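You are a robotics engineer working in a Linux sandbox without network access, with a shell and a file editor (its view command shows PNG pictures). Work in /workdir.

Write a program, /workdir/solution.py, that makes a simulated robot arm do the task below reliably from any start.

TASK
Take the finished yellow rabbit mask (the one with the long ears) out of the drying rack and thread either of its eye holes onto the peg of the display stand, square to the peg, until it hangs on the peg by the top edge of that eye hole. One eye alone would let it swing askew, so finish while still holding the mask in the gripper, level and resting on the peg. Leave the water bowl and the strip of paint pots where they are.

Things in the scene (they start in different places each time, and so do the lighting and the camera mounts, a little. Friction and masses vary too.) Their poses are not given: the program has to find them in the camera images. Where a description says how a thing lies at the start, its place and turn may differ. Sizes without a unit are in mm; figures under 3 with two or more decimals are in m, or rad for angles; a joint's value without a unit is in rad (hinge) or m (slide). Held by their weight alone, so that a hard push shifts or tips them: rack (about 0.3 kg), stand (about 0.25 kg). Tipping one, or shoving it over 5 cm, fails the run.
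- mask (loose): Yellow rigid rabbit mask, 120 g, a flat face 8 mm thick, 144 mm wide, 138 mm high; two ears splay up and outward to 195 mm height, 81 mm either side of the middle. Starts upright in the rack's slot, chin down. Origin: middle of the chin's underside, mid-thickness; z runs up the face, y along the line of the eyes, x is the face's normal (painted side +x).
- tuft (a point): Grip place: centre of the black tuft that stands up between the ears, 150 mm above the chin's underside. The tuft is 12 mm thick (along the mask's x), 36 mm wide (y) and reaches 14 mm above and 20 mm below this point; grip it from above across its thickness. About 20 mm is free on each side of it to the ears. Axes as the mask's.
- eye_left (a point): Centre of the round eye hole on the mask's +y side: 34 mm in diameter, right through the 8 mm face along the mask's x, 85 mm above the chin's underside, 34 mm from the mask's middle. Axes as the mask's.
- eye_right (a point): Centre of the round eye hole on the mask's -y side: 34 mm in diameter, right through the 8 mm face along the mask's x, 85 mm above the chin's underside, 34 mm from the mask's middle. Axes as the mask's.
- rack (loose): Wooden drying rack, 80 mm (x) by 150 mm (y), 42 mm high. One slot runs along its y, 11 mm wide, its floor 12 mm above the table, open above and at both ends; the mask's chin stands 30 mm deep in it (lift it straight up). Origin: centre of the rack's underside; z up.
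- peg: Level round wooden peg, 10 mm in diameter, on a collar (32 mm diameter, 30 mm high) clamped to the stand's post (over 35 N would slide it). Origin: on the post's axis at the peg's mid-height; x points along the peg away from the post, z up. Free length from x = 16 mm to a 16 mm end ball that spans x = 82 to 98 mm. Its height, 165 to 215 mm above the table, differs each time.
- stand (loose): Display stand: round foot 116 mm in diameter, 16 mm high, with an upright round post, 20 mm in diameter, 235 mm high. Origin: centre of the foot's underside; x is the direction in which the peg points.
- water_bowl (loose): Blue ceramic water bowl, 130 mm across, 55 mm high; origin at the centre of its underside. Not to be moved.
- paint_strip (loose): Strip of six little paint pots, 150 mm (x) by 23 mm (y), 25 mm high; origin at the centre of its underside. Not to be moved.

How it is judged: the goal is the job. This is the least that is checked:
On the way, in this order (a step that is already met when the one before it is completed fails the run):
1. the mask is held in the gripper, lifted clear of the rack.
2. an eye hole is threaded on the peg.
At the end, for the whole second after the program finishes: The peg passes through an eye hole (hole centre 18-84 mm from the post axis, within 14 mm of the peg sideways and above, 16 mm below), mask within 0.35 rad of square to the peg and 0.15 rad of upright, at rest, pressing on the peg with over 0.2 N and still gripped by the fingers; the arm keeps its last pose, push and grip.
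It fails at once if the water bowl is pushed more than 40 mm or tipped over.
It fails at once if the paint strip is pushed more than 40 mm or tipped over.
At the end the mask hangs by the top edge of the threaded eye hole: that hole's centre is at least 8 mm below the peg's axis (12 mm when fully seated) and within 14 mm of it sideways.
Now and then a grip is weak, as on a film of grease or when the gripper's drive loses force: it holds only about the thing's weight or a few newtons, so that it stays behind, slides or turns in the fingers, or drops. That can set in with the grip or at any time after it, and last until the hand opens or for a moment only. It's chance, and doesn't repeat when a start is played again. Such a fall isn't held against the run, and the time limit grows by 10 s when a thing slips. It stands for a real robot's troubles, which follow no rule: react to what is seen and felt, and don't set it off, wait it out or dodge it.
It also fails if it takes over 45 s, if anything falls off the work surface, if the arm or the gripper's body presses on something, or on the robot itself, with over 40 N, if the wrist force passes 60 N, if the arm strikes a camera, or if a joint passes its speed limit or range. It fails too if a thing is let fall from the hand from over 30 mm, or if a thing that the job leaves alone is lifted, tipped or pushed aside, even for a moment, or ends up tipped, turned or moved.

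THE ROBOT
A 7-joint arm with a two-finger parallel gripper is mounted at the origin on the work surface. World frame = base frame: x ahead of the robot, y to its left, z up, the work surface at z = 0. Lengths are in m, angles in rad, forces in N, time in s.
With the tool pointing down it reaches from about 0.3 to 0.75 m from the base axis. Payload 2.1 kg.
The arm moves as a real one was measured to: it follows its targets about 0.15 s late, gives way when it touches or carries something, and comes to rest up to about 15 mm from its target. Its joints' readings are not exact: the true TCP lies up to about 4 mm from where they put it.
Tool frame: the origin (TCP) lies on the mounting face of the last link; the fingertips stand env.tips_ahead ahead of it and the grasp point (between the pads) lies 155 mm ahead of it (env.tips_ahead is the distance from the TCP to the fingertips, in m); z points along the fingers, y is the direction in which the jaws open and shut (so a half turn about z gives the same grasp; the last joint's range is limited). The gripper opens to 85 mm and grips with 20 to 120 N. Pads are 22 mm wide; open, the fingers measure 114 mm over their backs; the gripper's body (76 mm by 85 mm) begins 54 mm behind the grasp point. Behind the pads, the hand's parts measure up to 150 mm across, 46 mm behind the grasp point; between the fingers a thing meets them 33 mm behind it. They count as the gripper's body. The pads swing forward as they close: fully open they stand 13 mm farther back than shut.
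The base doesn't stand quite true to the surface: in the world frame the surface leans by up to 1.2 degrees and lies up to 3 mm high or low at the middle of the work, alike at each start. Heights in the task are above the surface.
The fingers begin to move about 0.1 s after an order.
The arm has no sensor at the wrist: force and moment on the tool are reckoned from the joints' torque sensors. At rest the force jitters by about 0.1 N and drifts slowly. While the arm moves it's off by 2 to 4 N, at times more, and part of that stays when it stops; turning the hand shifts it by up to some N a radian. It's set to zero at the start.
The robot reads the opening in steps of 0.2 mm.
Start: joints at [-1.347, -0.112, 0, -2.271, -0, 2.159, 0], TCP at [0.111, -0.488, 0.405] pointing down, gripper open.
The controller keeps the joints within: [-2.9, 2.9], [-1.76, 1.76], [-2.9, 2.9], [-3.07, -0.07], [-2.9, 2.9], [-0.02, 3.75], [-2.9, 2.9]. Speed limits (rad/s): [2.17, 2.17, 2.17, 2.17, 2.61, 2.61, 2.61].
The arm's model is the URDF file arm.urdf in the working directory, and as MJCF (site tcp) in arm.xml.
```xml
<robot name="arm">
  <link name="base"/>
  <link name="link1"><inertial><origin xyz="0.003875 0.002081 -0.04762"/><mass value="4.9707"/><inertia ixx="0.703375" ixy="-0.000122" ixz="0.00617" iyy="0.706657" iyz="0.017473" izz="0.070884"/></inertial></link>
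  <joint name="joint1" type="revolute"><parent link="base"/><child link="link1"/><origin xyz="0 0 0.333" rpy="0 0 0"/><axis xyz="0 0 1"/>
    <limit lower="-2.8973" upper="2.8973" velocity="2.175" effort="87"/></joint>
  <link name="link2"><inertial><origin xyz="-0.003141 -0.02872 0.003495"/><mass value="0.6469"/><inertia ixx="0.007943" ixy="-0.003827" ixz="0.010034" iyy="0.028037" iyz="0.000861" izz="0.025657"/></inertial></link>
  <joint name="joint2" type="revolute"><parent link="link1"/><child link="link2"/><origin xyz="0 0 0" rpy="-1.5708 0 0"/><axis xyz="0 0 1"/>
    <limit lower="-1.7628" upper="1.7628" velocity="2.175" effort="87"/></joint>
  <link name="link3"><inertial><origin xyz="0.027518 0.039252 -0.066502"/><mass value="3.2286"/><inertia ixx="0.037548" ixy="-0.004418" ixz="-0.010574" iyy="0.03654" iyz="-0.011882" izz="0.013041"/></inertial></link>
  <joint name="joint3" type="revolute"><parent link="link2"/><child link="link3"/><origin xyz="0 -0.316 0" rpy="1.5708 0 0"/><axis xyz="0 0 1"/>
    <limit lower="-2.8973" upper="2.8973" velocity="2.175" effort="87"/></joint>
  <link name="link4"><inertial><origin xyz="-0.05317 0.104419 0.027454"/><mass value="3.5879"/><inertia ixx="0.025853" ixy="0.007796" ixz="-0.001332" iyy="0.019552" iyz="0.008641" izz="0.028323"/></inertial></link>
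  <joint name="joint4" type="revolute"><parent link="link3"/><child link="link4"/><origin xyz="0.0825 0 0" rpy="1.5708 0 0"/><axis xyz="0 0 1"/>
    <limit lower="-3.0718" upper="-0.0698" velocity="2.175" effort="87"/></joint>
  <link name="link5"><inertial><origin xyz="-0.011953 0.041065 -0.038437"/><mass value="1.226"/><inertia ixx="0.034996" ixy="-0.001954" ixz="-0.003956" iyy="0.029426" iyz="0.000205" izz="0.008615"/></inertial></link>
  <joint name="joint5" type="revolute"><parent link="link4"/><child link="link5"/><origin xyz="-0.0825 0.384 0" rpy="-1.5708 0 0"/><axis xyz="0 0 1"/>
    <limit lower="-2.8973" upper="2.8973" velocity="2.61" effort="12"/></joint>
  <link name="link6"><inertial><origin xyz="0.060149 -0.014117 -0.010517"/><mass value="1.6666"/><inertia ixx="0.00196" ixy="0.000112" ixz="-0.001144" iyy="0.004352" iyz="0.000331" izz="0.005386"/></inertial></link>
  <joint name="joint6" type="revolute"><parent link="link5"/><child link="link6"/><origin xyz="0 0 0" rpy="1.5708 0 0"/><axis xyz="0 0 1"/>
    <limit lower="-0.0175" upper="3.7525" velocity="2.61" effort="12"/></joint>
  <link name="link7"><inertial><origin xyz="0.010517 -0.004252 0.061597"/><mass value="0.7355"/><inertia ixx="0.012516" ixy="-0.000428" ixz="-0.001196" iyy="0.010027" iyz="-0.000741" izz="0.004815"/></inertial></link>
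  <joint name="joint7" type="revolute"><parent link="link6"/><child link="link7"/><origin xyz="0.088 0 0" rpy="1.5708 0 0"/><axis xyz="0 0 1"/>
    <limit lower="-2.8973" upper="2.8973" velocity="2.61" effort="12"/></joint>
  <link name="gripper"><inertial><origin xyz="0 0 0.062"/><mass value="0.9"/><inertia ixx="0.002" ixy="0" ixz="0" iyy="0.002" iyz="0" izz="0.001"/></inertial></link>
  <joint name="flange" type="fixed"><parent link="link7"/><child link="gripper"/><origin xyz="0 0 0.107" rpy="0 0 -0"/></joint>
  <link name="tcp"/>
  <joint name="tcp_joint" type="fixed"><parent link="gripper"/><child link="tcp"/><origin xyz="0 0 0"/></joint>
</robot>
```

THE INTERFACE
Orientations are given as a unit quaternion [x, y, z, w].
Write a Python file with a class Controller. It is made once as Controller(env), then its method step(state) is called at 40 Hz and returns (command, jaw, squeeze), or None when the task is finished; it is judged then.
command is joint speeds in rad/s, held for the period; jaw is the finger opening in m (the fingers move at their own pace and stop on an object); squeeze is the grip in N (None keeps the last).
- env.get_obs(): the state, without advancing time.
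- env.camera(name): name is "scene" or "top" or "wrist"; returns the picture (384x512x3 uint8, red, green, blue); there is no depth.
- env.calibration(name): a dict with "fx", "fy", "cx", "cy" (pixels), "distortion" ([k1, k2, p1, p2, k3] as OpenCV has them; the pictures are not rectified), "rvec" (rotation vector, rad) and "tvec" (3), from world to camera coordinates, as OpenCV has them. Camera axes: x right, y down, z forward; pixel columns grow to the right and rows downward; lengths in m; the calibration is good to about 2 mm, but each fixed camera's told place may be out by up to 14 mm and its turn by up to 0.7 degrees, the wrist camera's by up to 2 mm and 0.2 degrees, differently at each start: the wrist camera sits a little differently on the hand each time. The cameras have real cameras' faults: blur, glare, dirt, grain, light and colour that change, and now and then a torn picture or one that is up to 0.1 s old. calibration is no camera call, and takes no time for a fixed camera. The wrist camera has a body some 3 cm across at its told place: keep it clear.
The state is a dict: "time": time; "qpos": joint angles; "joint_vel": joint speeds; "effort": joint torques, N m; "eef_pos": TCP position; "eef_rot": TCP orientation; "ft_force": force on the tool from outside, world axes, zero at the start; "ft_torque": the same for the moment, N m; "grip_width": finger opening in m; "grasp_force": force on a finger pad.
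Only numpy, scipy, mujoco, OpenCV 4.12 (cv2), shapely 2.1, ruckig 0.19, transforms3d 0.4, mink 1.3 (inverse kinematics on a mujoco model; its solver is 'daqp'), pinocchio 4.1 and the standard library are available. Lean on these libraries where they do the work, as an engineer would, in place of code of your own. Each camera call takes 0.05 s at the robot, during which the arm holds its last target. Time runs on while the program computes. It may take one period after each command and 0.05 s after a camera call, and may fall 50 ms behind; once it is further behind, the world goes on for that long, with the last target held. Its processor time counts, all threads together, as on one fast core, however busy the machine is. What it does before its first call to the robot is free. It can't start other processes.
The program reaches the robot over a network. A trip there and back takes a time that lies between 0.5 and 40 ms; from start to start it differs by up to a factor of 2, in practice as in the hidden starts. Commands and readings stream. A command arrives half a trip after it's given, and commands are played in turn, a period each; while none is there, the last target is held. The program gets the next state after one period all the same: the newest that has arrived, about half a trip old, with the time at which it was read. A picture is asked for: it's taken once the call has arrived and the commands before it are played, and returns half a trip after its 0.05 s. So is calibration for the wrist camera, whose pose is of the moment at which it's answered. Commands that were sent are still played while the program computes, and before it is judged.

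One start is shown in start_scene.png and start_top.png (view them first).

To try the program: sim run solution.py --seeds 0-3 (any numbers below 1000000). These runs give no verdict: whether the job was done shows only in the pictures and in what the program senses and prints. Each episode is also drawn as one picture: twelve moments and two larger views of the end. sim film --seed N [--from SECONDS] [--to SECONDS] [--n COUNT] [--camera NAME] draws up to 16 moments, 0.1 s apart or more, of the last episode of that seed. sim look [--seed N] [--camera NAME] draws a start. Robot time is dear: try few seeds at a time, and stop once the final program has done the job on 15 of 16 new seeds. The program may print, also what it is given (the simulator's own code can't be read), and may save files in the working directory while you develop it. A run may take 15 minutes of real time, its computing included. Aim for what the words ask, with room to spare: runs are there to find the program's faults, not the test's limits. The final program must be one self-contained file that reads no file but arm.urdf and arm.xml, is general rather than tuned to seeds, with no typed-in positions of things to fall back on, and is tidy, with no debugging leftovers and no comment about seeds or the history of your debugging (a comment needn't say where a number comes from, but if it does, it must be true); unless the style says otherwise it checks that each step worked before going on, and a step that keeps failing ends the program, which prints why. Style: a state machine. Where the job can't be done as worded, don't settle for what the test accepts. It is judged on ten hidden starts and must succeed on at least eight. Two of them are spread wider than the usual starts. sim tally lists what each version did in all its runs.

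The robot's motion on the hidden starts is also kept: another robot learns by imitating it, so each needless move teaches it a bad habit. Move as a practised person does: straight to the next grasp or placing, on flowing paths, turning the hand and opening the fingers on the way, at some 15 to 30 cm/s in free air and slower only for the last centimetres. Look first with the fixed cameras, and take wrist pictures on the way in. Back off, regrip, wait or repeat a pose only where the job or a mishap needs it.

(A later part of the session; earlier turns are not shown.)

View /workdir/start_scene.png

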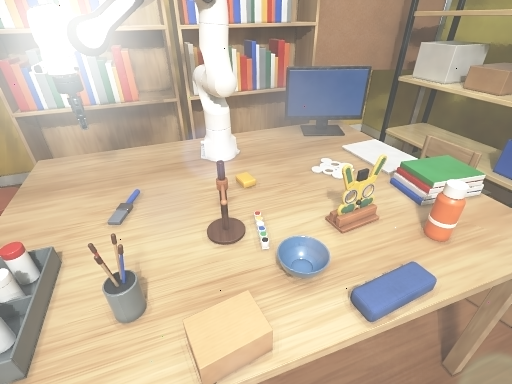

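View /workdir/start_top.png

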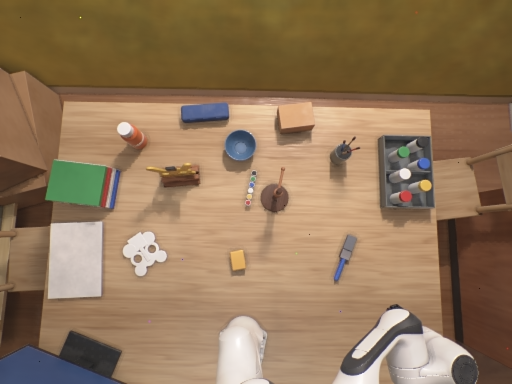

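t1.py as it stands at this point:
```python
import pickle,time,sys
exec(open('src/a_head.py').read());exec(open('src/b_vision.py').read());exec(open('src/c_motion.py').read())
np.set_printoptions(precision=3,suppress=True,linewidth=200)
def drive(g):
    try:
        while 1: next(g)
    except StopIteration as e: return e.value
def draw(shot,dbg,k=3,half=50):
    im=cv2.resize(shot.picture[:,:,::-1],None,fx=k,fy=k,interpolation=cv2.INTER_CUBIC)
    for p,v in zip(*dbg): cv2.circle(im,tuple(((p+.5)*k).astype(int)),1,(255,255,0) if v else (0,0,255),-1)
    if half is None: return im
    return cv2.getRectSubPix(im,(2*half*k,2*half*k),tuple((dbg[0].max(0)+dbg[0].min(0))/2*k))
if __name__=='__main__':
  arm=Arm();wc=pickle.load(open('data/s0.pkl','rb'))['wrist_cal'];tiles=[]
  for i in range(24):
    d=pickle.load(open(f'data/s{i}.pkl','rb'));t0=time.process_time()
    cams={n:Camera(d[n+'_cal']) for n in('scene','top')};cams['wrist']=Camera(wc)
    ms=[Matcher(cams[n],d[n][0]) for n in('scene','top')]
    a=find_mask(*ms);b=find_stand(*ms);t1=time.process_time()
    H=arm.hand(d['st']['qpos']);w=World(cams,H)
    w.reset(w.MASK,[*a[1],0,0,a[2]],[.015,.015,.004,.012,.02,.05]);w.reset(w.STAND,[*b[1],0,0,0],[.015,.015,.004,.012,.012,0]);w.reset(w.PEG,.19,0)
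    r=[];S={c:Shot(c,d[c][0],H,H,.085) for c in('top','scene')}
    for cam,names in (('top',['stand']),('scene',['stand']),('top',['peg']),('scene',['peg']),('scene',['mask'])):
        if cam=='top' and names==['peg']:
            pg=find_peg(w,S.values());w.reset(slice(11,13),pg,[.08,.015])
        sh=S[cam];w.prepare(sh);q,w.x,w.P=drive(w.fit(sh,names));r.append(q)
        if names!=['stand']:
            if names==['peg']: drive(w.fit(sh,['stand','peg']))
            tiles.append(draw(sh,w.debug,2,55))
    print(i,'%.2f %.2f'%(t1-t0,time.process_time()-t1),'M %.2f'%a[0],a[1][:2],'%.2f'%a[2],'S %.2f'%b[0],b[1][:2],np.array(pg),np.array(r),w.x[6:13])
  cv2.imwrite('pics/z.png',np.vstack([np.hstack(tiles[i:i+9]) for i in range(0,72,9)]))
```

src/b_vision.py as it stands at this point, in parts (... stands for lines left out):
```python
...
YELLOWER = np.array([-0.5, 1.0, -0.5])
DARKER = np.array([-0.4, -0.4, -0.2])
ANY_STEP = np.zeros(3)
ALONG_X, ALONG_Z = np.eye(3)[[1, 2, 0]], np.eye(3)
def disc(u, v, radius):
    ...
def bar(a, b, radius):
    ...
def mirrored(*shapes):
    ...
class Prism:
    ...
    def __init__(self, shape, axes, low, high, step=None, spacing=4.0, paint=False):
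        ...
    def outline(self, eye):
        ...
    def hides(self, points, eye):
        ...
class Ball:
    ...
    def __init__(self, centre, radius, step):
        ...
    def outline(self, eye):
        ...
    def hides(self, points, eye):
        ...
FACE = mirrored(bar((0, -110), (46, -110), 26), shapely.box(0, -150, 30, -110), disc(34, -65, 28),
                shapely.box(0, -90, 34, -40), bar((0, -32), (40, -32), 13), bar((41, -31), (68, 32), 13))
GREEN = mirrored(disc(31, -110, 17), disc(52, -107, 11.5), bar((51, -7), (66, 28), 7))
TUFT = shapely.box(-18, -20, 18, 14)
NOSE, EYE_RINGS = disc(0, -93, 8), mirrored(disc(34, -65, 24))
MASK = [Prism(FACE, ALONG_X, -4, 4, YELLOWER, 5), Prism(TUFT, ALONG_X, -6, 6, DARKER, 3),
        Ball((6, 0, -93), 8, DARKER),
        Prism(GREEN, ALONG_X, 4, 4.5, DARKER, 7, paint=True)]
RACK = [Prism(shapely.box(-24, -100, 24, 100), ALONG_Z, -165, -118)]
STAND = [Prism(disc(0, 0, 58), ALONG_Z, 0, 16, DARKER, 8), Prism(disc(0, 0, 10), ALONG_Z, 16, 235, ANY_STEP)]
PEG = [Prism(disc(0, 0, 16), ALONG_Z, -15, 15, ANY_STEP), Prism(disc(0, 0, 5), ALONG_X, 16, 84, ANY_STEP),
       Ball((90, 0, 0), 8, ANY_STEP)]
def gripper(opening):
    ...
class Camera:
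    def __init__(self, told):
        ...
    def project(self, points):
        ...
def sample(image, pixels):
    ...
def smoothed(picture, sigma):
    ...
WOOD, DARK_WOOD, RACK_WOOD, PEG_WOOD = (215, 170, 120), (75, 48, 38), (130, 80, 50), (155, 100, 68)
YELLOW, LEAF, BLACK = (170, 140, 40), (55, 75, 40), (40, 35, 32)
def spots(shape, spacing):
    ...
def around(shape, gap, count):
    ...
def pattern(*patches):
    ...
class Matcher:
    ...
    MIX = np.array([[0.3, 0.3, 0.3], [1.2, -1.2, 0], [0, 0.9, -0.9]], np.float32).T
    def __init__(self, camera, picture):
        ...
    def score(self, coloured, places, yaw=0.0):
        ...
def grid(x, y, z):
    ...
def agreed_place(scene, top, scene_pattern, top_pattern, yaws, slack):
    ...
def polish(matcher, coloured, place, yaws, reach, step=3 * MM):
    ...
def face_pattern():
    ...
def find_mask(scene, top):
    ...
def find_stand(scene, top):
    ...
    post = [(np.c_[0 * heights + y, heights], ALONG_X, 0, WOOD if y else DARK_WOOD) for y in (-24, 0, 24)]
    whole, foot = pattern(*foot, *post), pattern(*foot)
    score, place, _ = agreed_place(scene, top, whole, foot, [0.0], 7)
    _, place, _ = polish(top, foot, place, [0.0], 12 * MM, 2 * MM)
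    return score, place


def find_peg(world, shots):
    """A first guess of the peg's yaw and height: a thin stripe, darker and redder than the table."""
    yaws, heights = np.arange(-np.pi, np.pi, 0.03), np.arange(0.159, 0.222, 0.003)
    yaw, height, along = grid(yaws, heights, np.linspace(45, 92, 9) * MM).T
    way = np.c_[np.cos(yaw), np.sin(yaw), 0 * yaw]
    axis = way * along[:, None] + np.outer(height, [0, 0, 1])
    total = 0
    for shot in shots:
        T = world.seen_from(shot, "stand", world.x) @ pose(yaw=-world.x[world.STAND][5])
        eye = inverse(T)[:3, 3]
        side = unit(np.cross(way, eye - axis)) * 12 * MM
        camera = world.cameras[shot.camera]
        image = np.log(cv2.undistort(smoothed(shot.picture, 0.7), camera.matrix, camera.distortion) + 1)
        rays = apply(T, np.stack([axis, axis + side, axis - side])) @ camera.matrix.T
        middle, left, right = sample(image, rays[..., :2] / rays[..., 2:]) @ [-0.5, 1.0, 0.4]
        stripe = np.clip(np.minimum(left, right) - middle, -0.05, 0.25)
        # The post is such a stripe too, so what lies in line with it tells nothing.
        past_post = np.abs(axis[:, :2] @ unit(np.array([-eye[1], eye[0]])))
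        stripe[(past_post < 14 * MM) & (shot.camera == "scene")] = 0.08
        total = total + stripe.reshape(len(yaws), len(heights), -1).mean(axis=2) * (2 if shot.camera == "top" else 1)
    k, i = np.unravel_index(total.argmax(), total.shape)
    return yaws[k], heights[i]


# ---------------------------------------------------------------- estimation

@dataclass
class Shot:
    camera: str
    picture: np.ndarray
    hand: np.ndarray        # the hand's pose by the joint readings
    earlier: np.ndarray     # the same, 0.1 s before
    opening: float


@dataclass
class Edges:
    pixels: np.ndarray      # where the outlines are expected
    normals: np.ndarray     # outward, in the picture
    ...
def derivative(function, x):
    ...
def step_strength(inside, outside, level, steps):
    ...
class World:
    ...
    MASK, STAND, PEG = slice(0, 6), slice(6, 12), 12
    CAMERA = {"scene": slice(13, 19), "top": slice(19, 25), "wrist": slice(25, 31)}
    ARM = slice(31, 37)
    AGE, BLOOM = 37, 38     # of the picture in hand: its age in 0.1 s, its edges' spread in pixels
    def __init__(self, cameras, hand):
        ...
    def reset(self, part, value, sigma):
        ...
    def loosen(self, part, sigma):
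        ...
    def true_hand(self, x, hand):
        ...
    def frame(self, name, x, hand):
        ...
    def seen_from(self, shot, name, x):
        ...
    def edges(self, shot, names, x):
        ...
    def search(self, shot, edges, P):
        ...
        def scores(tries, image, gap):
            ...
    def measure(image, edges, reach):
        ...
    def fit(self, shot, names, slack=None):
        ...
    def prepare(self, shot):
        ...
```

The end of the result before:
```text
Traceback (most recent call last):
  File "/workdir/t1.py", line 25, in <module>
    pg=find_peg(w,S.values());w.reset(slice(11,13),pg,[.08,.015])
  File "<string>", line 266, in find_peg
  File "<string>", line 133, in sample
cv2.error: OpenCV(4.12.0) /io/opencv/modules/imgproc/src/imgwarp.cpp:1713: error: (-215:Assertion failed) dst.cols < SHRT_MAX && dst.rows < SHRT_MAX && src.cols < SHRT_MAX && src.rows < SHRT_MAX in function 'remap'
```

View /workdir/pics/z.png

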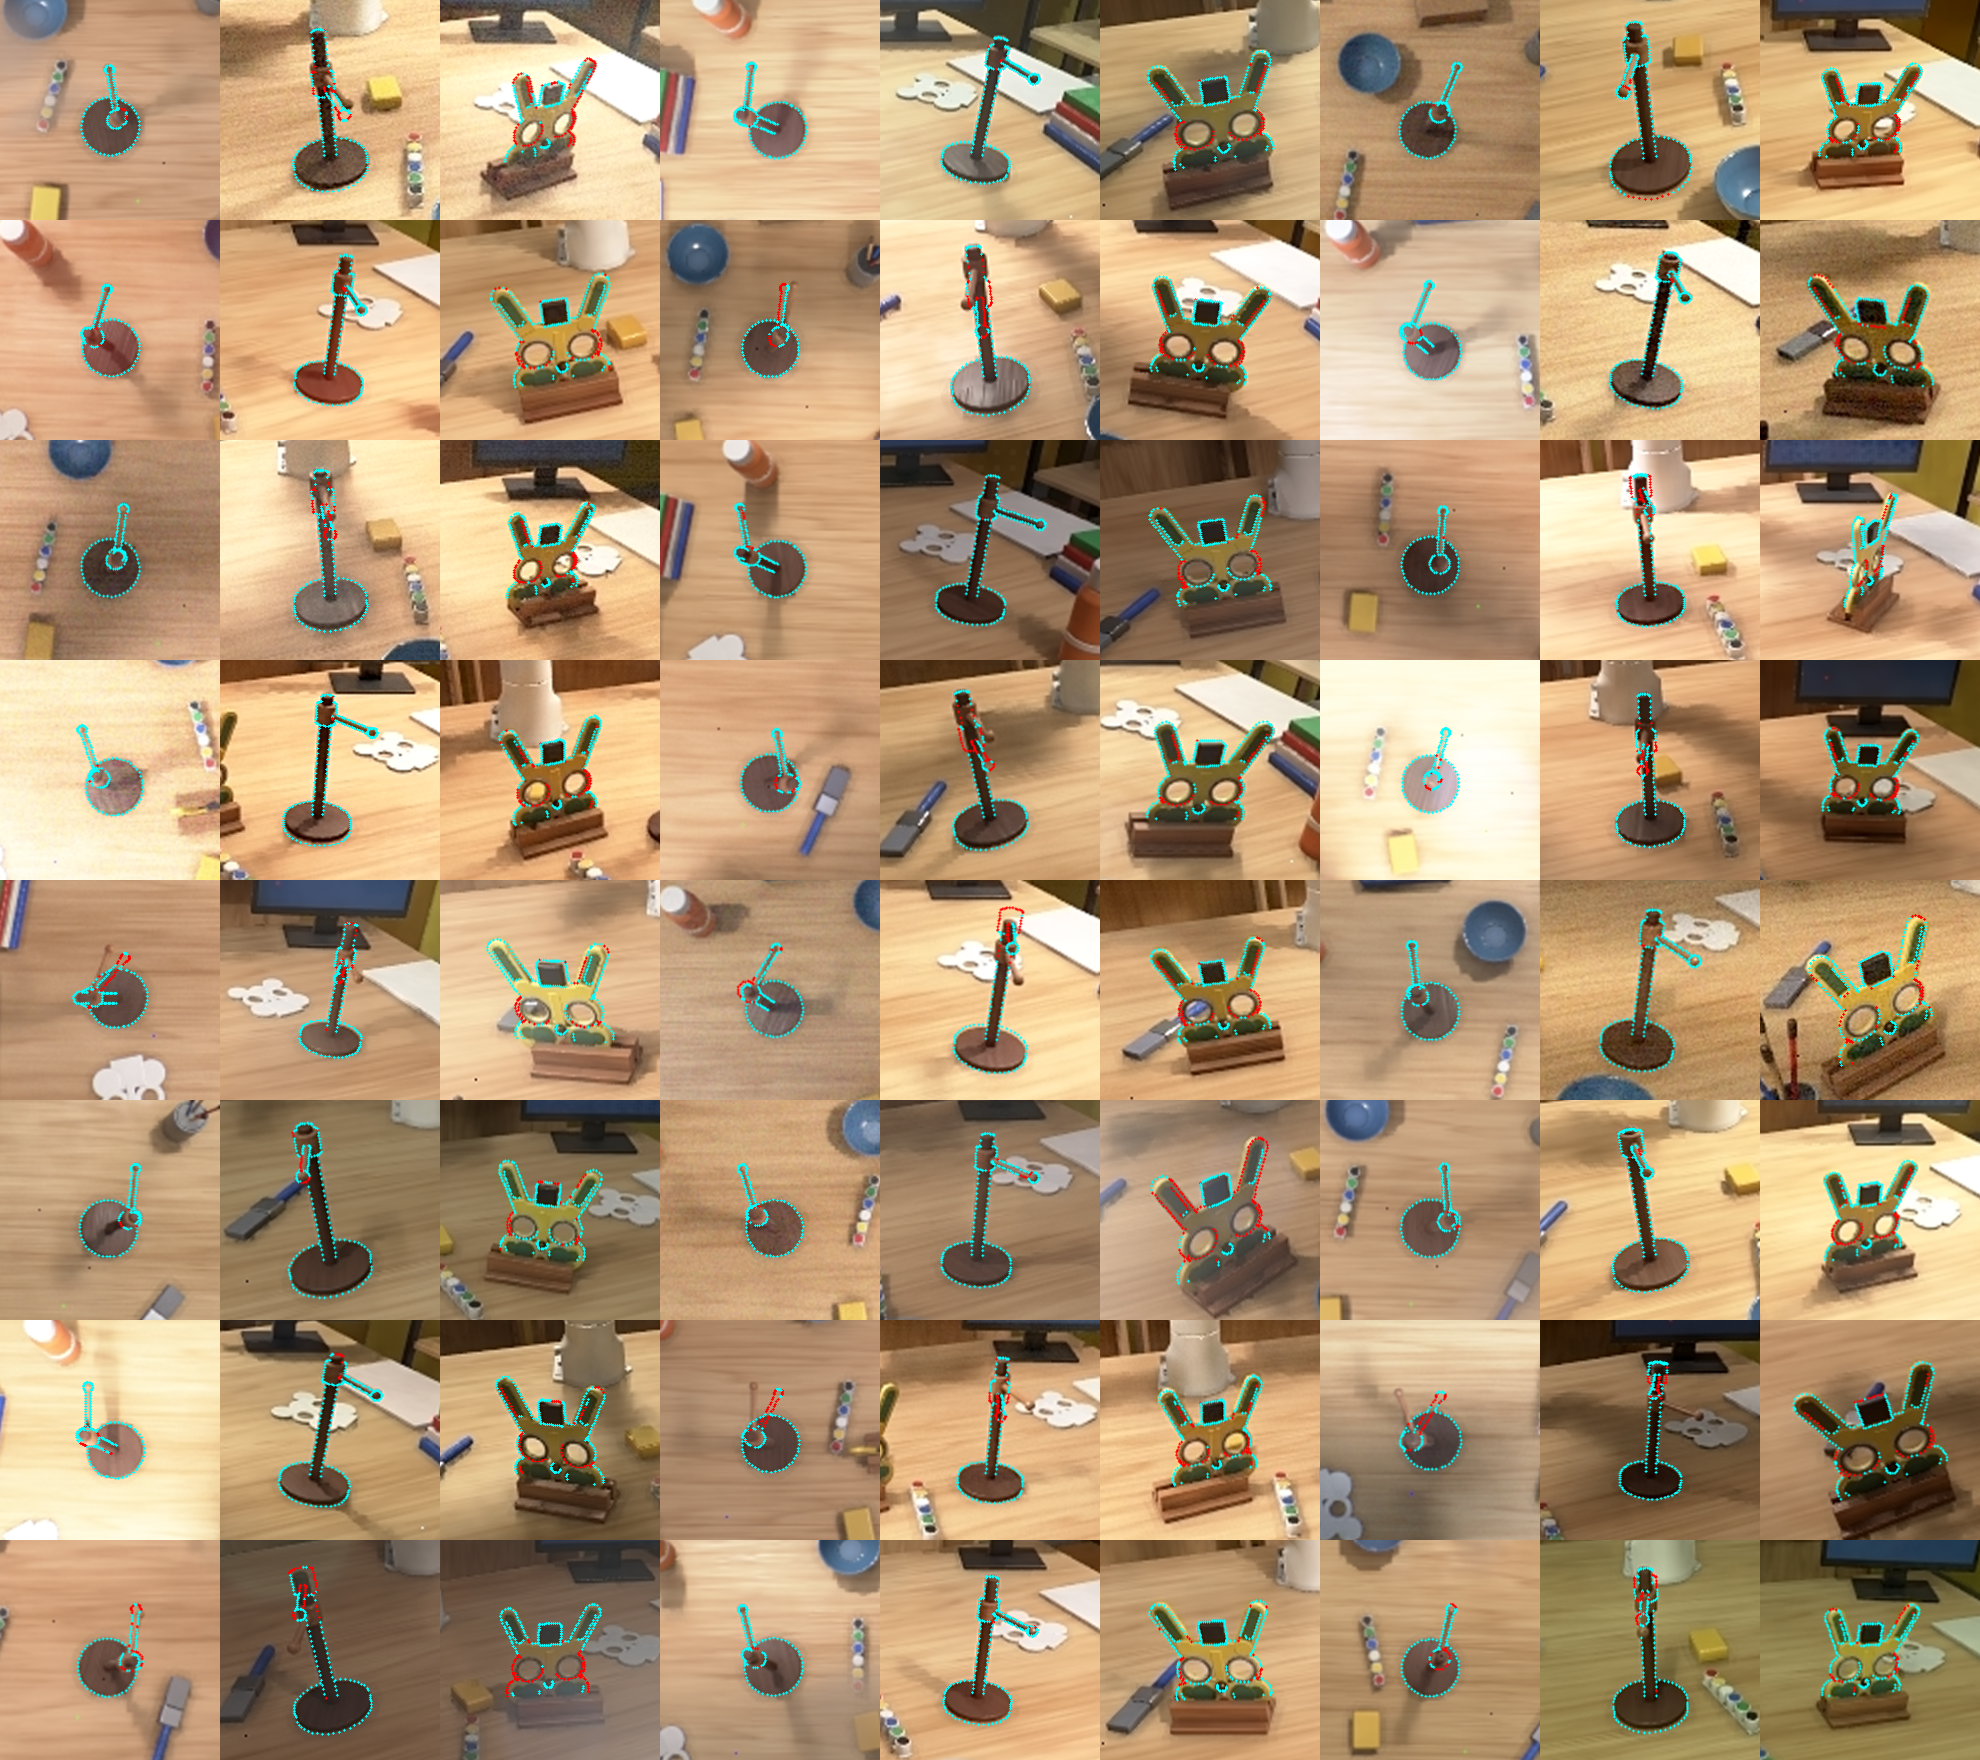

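```bash
cd /workdir; python - <<'E'
s=open('src/b_vision.py').read()
a=s.index("def find_peg");b=s.index("# ---------------------------------------------------------------- estimation")
s=s[:a]+'''def find_peg(world, shots):
    """A first guess of the peg's yaw and height: a thin stripe, darker and redder than the table."""
    yaws, heights = np.arange(-np.pi, np.pi, 0.03), np.arange(0.162, 0.219, 0.003)
    yaw, height, along = np.meshgrid(yaws, heights, np.linspace(45, 92, 9) * MM, indexing="ij")
    way = np.stack([np.cos(yaw), np.sin(yaw), 0 * yaw], axis=-1)
    axis = way * along[..., None] + height[..., None] * [0, 0, 1]
    total = 0
    for shot in shots:
        camera = world.cameras[shot.camera]
        T = world.seen_from(shot, "stand", world.x) @ pose(yaw=-world.x[world.STAND][5])
        image = np.log(cv2.undistort(smoothed(shot.picture, 0.6), camera.matrix, camera.distortion) + 1)

        def paleness(points):
            rays = apply(T, points) @ camera.matrix.T
            return sample(image, rays[..., :2] / rays[..., 2:]) @ [-0.5, 1.0, 0.4]

        eye = inverse(T)[:3, 3]
        side = unit(np.cross(way, eye - axis)) * 12 * MM
        stripe = np.clip(np.minimum(paleness(axis + side), paleness(axis - side)) - paleness(axis), -0.05, 0.25)
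        if shot.camera == "scene":
            # The post is such a stripe too, so what lies in line with it tells nothing;
            # but the collar, wider than the post, also shows the height.
            across = unit(np.cross(eye, [0, 0, 1]))
            stripe[np.abs(axis @ across) < 14 * MM] = 0.08
            flanks = np.array([paleness(grid(0, 0, heights + dz * MM)[:, None] + np.outer([-13.5, 13.5], across) * MM)
                               for dz in (-24, 24, -11, -4, 4, 11)])
            bulge = np.clip(flanks[:2].min(axis=0) - flanks[2:].mean(axis=0), -0.3, 0.3).mean(axis=1)
            stripe = 0.5 * (stripe + bulge[:, None])
        total = total + stripe.mean(axis=2)
    k, i = np.unravel_index(total.argmax(), total.shape)
    return yaws[k], heights[i]


'''+s[b:]
open('src/b_vision.py','w').write(s)
E
OMP_NUM_THREADS=1 python t1.py
```

View /workdir/pics/z.png

```text
0 0.14 0.19 M 0.55 [0.535 0.288] 0.12 S 0.88 [ 0.498 -0.142] [0.158 0.174] [0.912 0.969 0.899 0.941 0.59 ] [ 0.497 -0.145 -0.001  0.001  0.004  0.157  0.169]
1 0.11 0.19 M 0.77 [ 0.47  -0.217] -0.00 S 0.83 [0.526 0.362] [-0.082  0.204] [0.957 0.94  0.887 0.93  0.78 ] [ 0.526  0.359 -0.002  0.007  0.    -0.08   0.208]
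2 0.12 0.24 M 0.67 [0.505 0.279] -0.20 S 0.89 [ 0.61  -0.156] [-0.382  0.195] [1.    0.989 0.986 0.905 0.808] [ 0.605 -0.152 -0.002  0.008  0.003 -0.365  0.2  ]
3 0.16 0.24 M 0.81 [ 0.503 -0.171] -0.04 S 0.82 [0.524 0.206] [-0.232  0.192] [1.    0.98  0.986 0.93  0.844] [ 0.529  0.211 -0.002 -0.001  0.005 -0.266  0.196]
4 0.11 0.19 M 0.77 [0.607 0.22 ] -0.64 S 0.78 [ 0.544 -0.154] [-0.232  0.213] [0.909 0.969 0.958 0.907 0.778] [ 0.539 -0.16  -0.002  0.004  0.004 -0.249  0.209]
5 0.15 0.28 M 0.72 [ 0.508 -0.264] -0.56 S 0.81 [0.586 0.224] [-0.352  0.21 ] [0.966 0.95  0.963 0.919 0.793] [ 0.584  0.23  -0.    -0.002  0.002 -0.369  0.213]
6 0.14 0.19 M 0.67 [0.453 0.259] -0.00 S 0.82 [ 0.5  -0.11] [-0.142  0.216] [0.982 0.979 0.986 0.879 0.821] [ 0.503 -0.106 -0.003  0.006  0.006 -0.115  0.215]
7 0.12 0.19 M 0.71 [ 0.383 -0.226] -0.08 S 0.85 [0.506 0.33 ] [0.218 0.186] [1.    1.    0.821 0.975 0.803] [ 0.512  0.342 -0.    -0.    -0.     0.265  0.186]
8 0.13 0.18 M 0.46 [0.49 0.29] 0.48 S 0.85 [ 0.422 -0.116] [-0.052  0.177] [0.982 0.98  0.986 0.965 0.928] [ 0.431 -0.12  -0.003  0.01  -0.002 -0.082  0.176]
9 0.10 0.20 M 0.74 [ 0.445 -0.045] 0.08 S 0.82 [0.498 0.152] [0.308 0.213] [0.982 0.95  0.944 0.953 0.798] [0.488 0.156 0.    0.007 0.002 0.319 0.209]
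10 0.12 0.18 M 0.69 [0.652 0.265] -0.32 S 0.88 [ 0.406 -0.262] [0.248 0.21 ] [1.    0.97  0.971 0.802 0.856] [ 0.409 -0.258 -0.002  0.009  0.001  0.255  0.201]
11 0.12 0.20 M 0.68 [0.359 0.295] -0.40 S 0.79 [ 0.426 -0.056] [-0.322  0.186] [0.982 0.969 0.871 0.965 0.837] [ 0.425 -0.065 -0.003 -0.002  0.003 -0.305  0.181]
12 0.11 0.20 M 0.68 [ 0.484 -0.268] -0.32 S 0.83 [0.392 0.34 ] [-0.442  0.216] [0.989 0.95  0.974 0.698 0.842] [ 0.395  0.336 -0.001  0.01   0.001 -0.376  0.215]
13 0.11 0.19 M 0.76 [ 0.409 -0.269] -0.04 S 0.78 [0.602 0.248] [-0.382  0.192] [0.987 1.    0.842 0.918 0.771] [ 0.59   0.245 -0.001  0.005  0.001 -0.404  0.19 ]
14 0.13 0.18 M 0.68 [ 0.566 -0.268] 0.56 S 0.86 [0.586 0.138] [0.188 0.201] [0.981 0.98  0.958 0.965 0.783] [ 0.587  0.131 -0.001  0.002 -0.002  0.174  0.203]
15 0.12 0.18 M 0.73 [0.452 0.157] -0.60 S 0.81 [ 0.49  -0.262] [-0.082  0.21 ] [1.    0.98  0.943 0.588 0.853] [ 0.492 -0.268 -0.002  0.01   0.005 -0.111  0.206]
16 0.12 0.19 M 0.61 [ 0.595 -0.195] 0.40 S 0.89 [0.526 0.164] [0.308 0.198] [0.981 0.98  0.972 0.904 0.445] [ 0.532  0.171 -0.002  0.004  0.001  0.299  0.201]
17 0.12 0.20 M 0.69 [0.481 0.186] 0.04 S 0.88 [ 0.48 -0.2 ] [0.098 0.216] [0.982 0.959 0.943 0.945 0.809] [ 0.486 -0.209 -0.004  0.005  0.005  0.096  0.218]
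18 0.12 0.19 M 0.69 [ 0.477 -0.146] -0.56 S 0.82 [0.542 0.282] [0.038 0.21 ] [0.967 0.881 0.866 0.94  0.825] [ 0.545  0.288 -0.001  0.006 -0.001  0.054  0.21 ]
19 0.11 0.19 M 0.76 [ 0.469 -0.069] 0.08 S 0.91 [0.48 0.18] [0.038 0.192] [0.964 0.99  0.986 0.953 0.814] [0.477 0.178 0.001 0.001 0.005 0.049 0.191]
20 0.13 0.20 M 0.68 [ 0.548 -0.333] 0.16 S 0.83 [0.402 0.198] [0.458 0.162] [0.946 0.99  0.954 0.988 0.83 ] [ 0.414  0.206  0.    -0.005 -0.002  0.4    0.166]
21 0.14 0.21 M 0.69 [0.461 0.122] -0.32 S 0.91 [ 0.464 -0.26 ] [-0.352  0.177] [1.    0.971 0.955 0.917 0.74 ] [ 0.457 -0.267 -0.001  0.007 -0.001 -0.33   0.178]
22 0.12 0.24 M 0.74 [ 0.464 -0.237] -0.24 S 0.86 [0.488 0.208] [0.248 0.18 ] [1.    1.    0.939 0.918 0.872] [ 0.489  0.213 -0.001  0.006  0.     0.266  0.182]
23 0.12 0.23 M 0.71 [0.443 0.225] -0.08 S 0.88 [ 0.488 -0.126] [-0.292  0.186] [1.    0.969 0.971 0.929 0.855] [ 0.491 -0.122 -0.002 -0.003 -0.003 -0.263  0.189]
```

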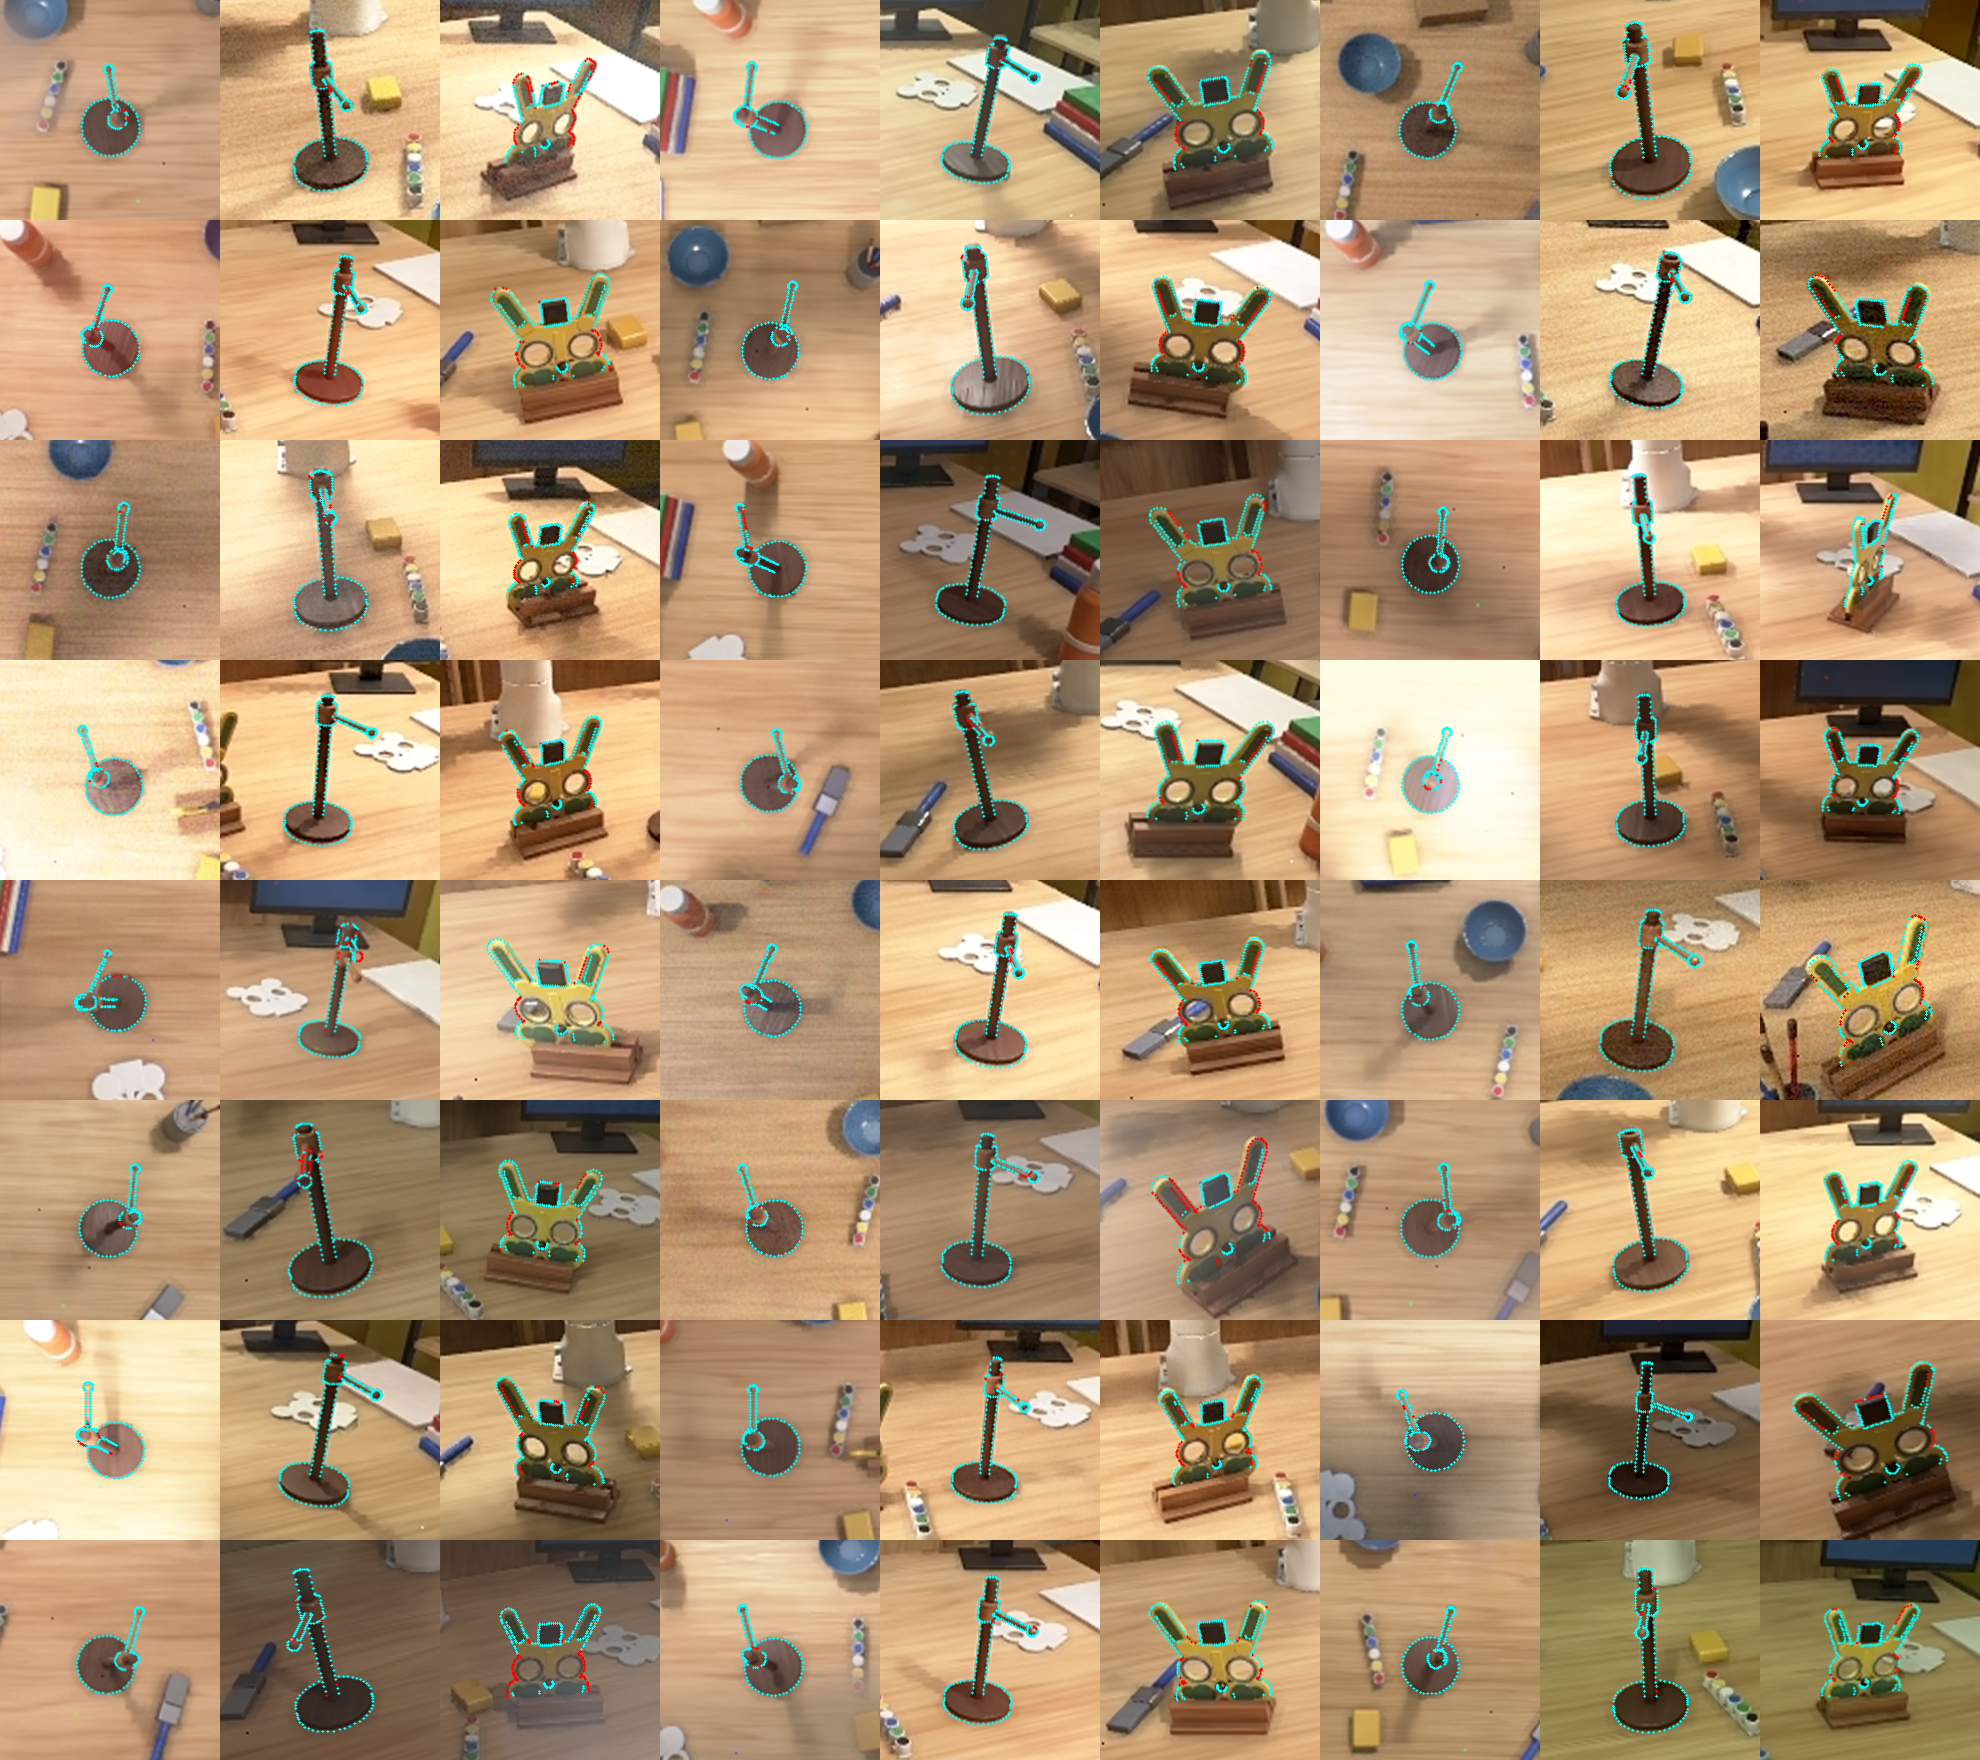

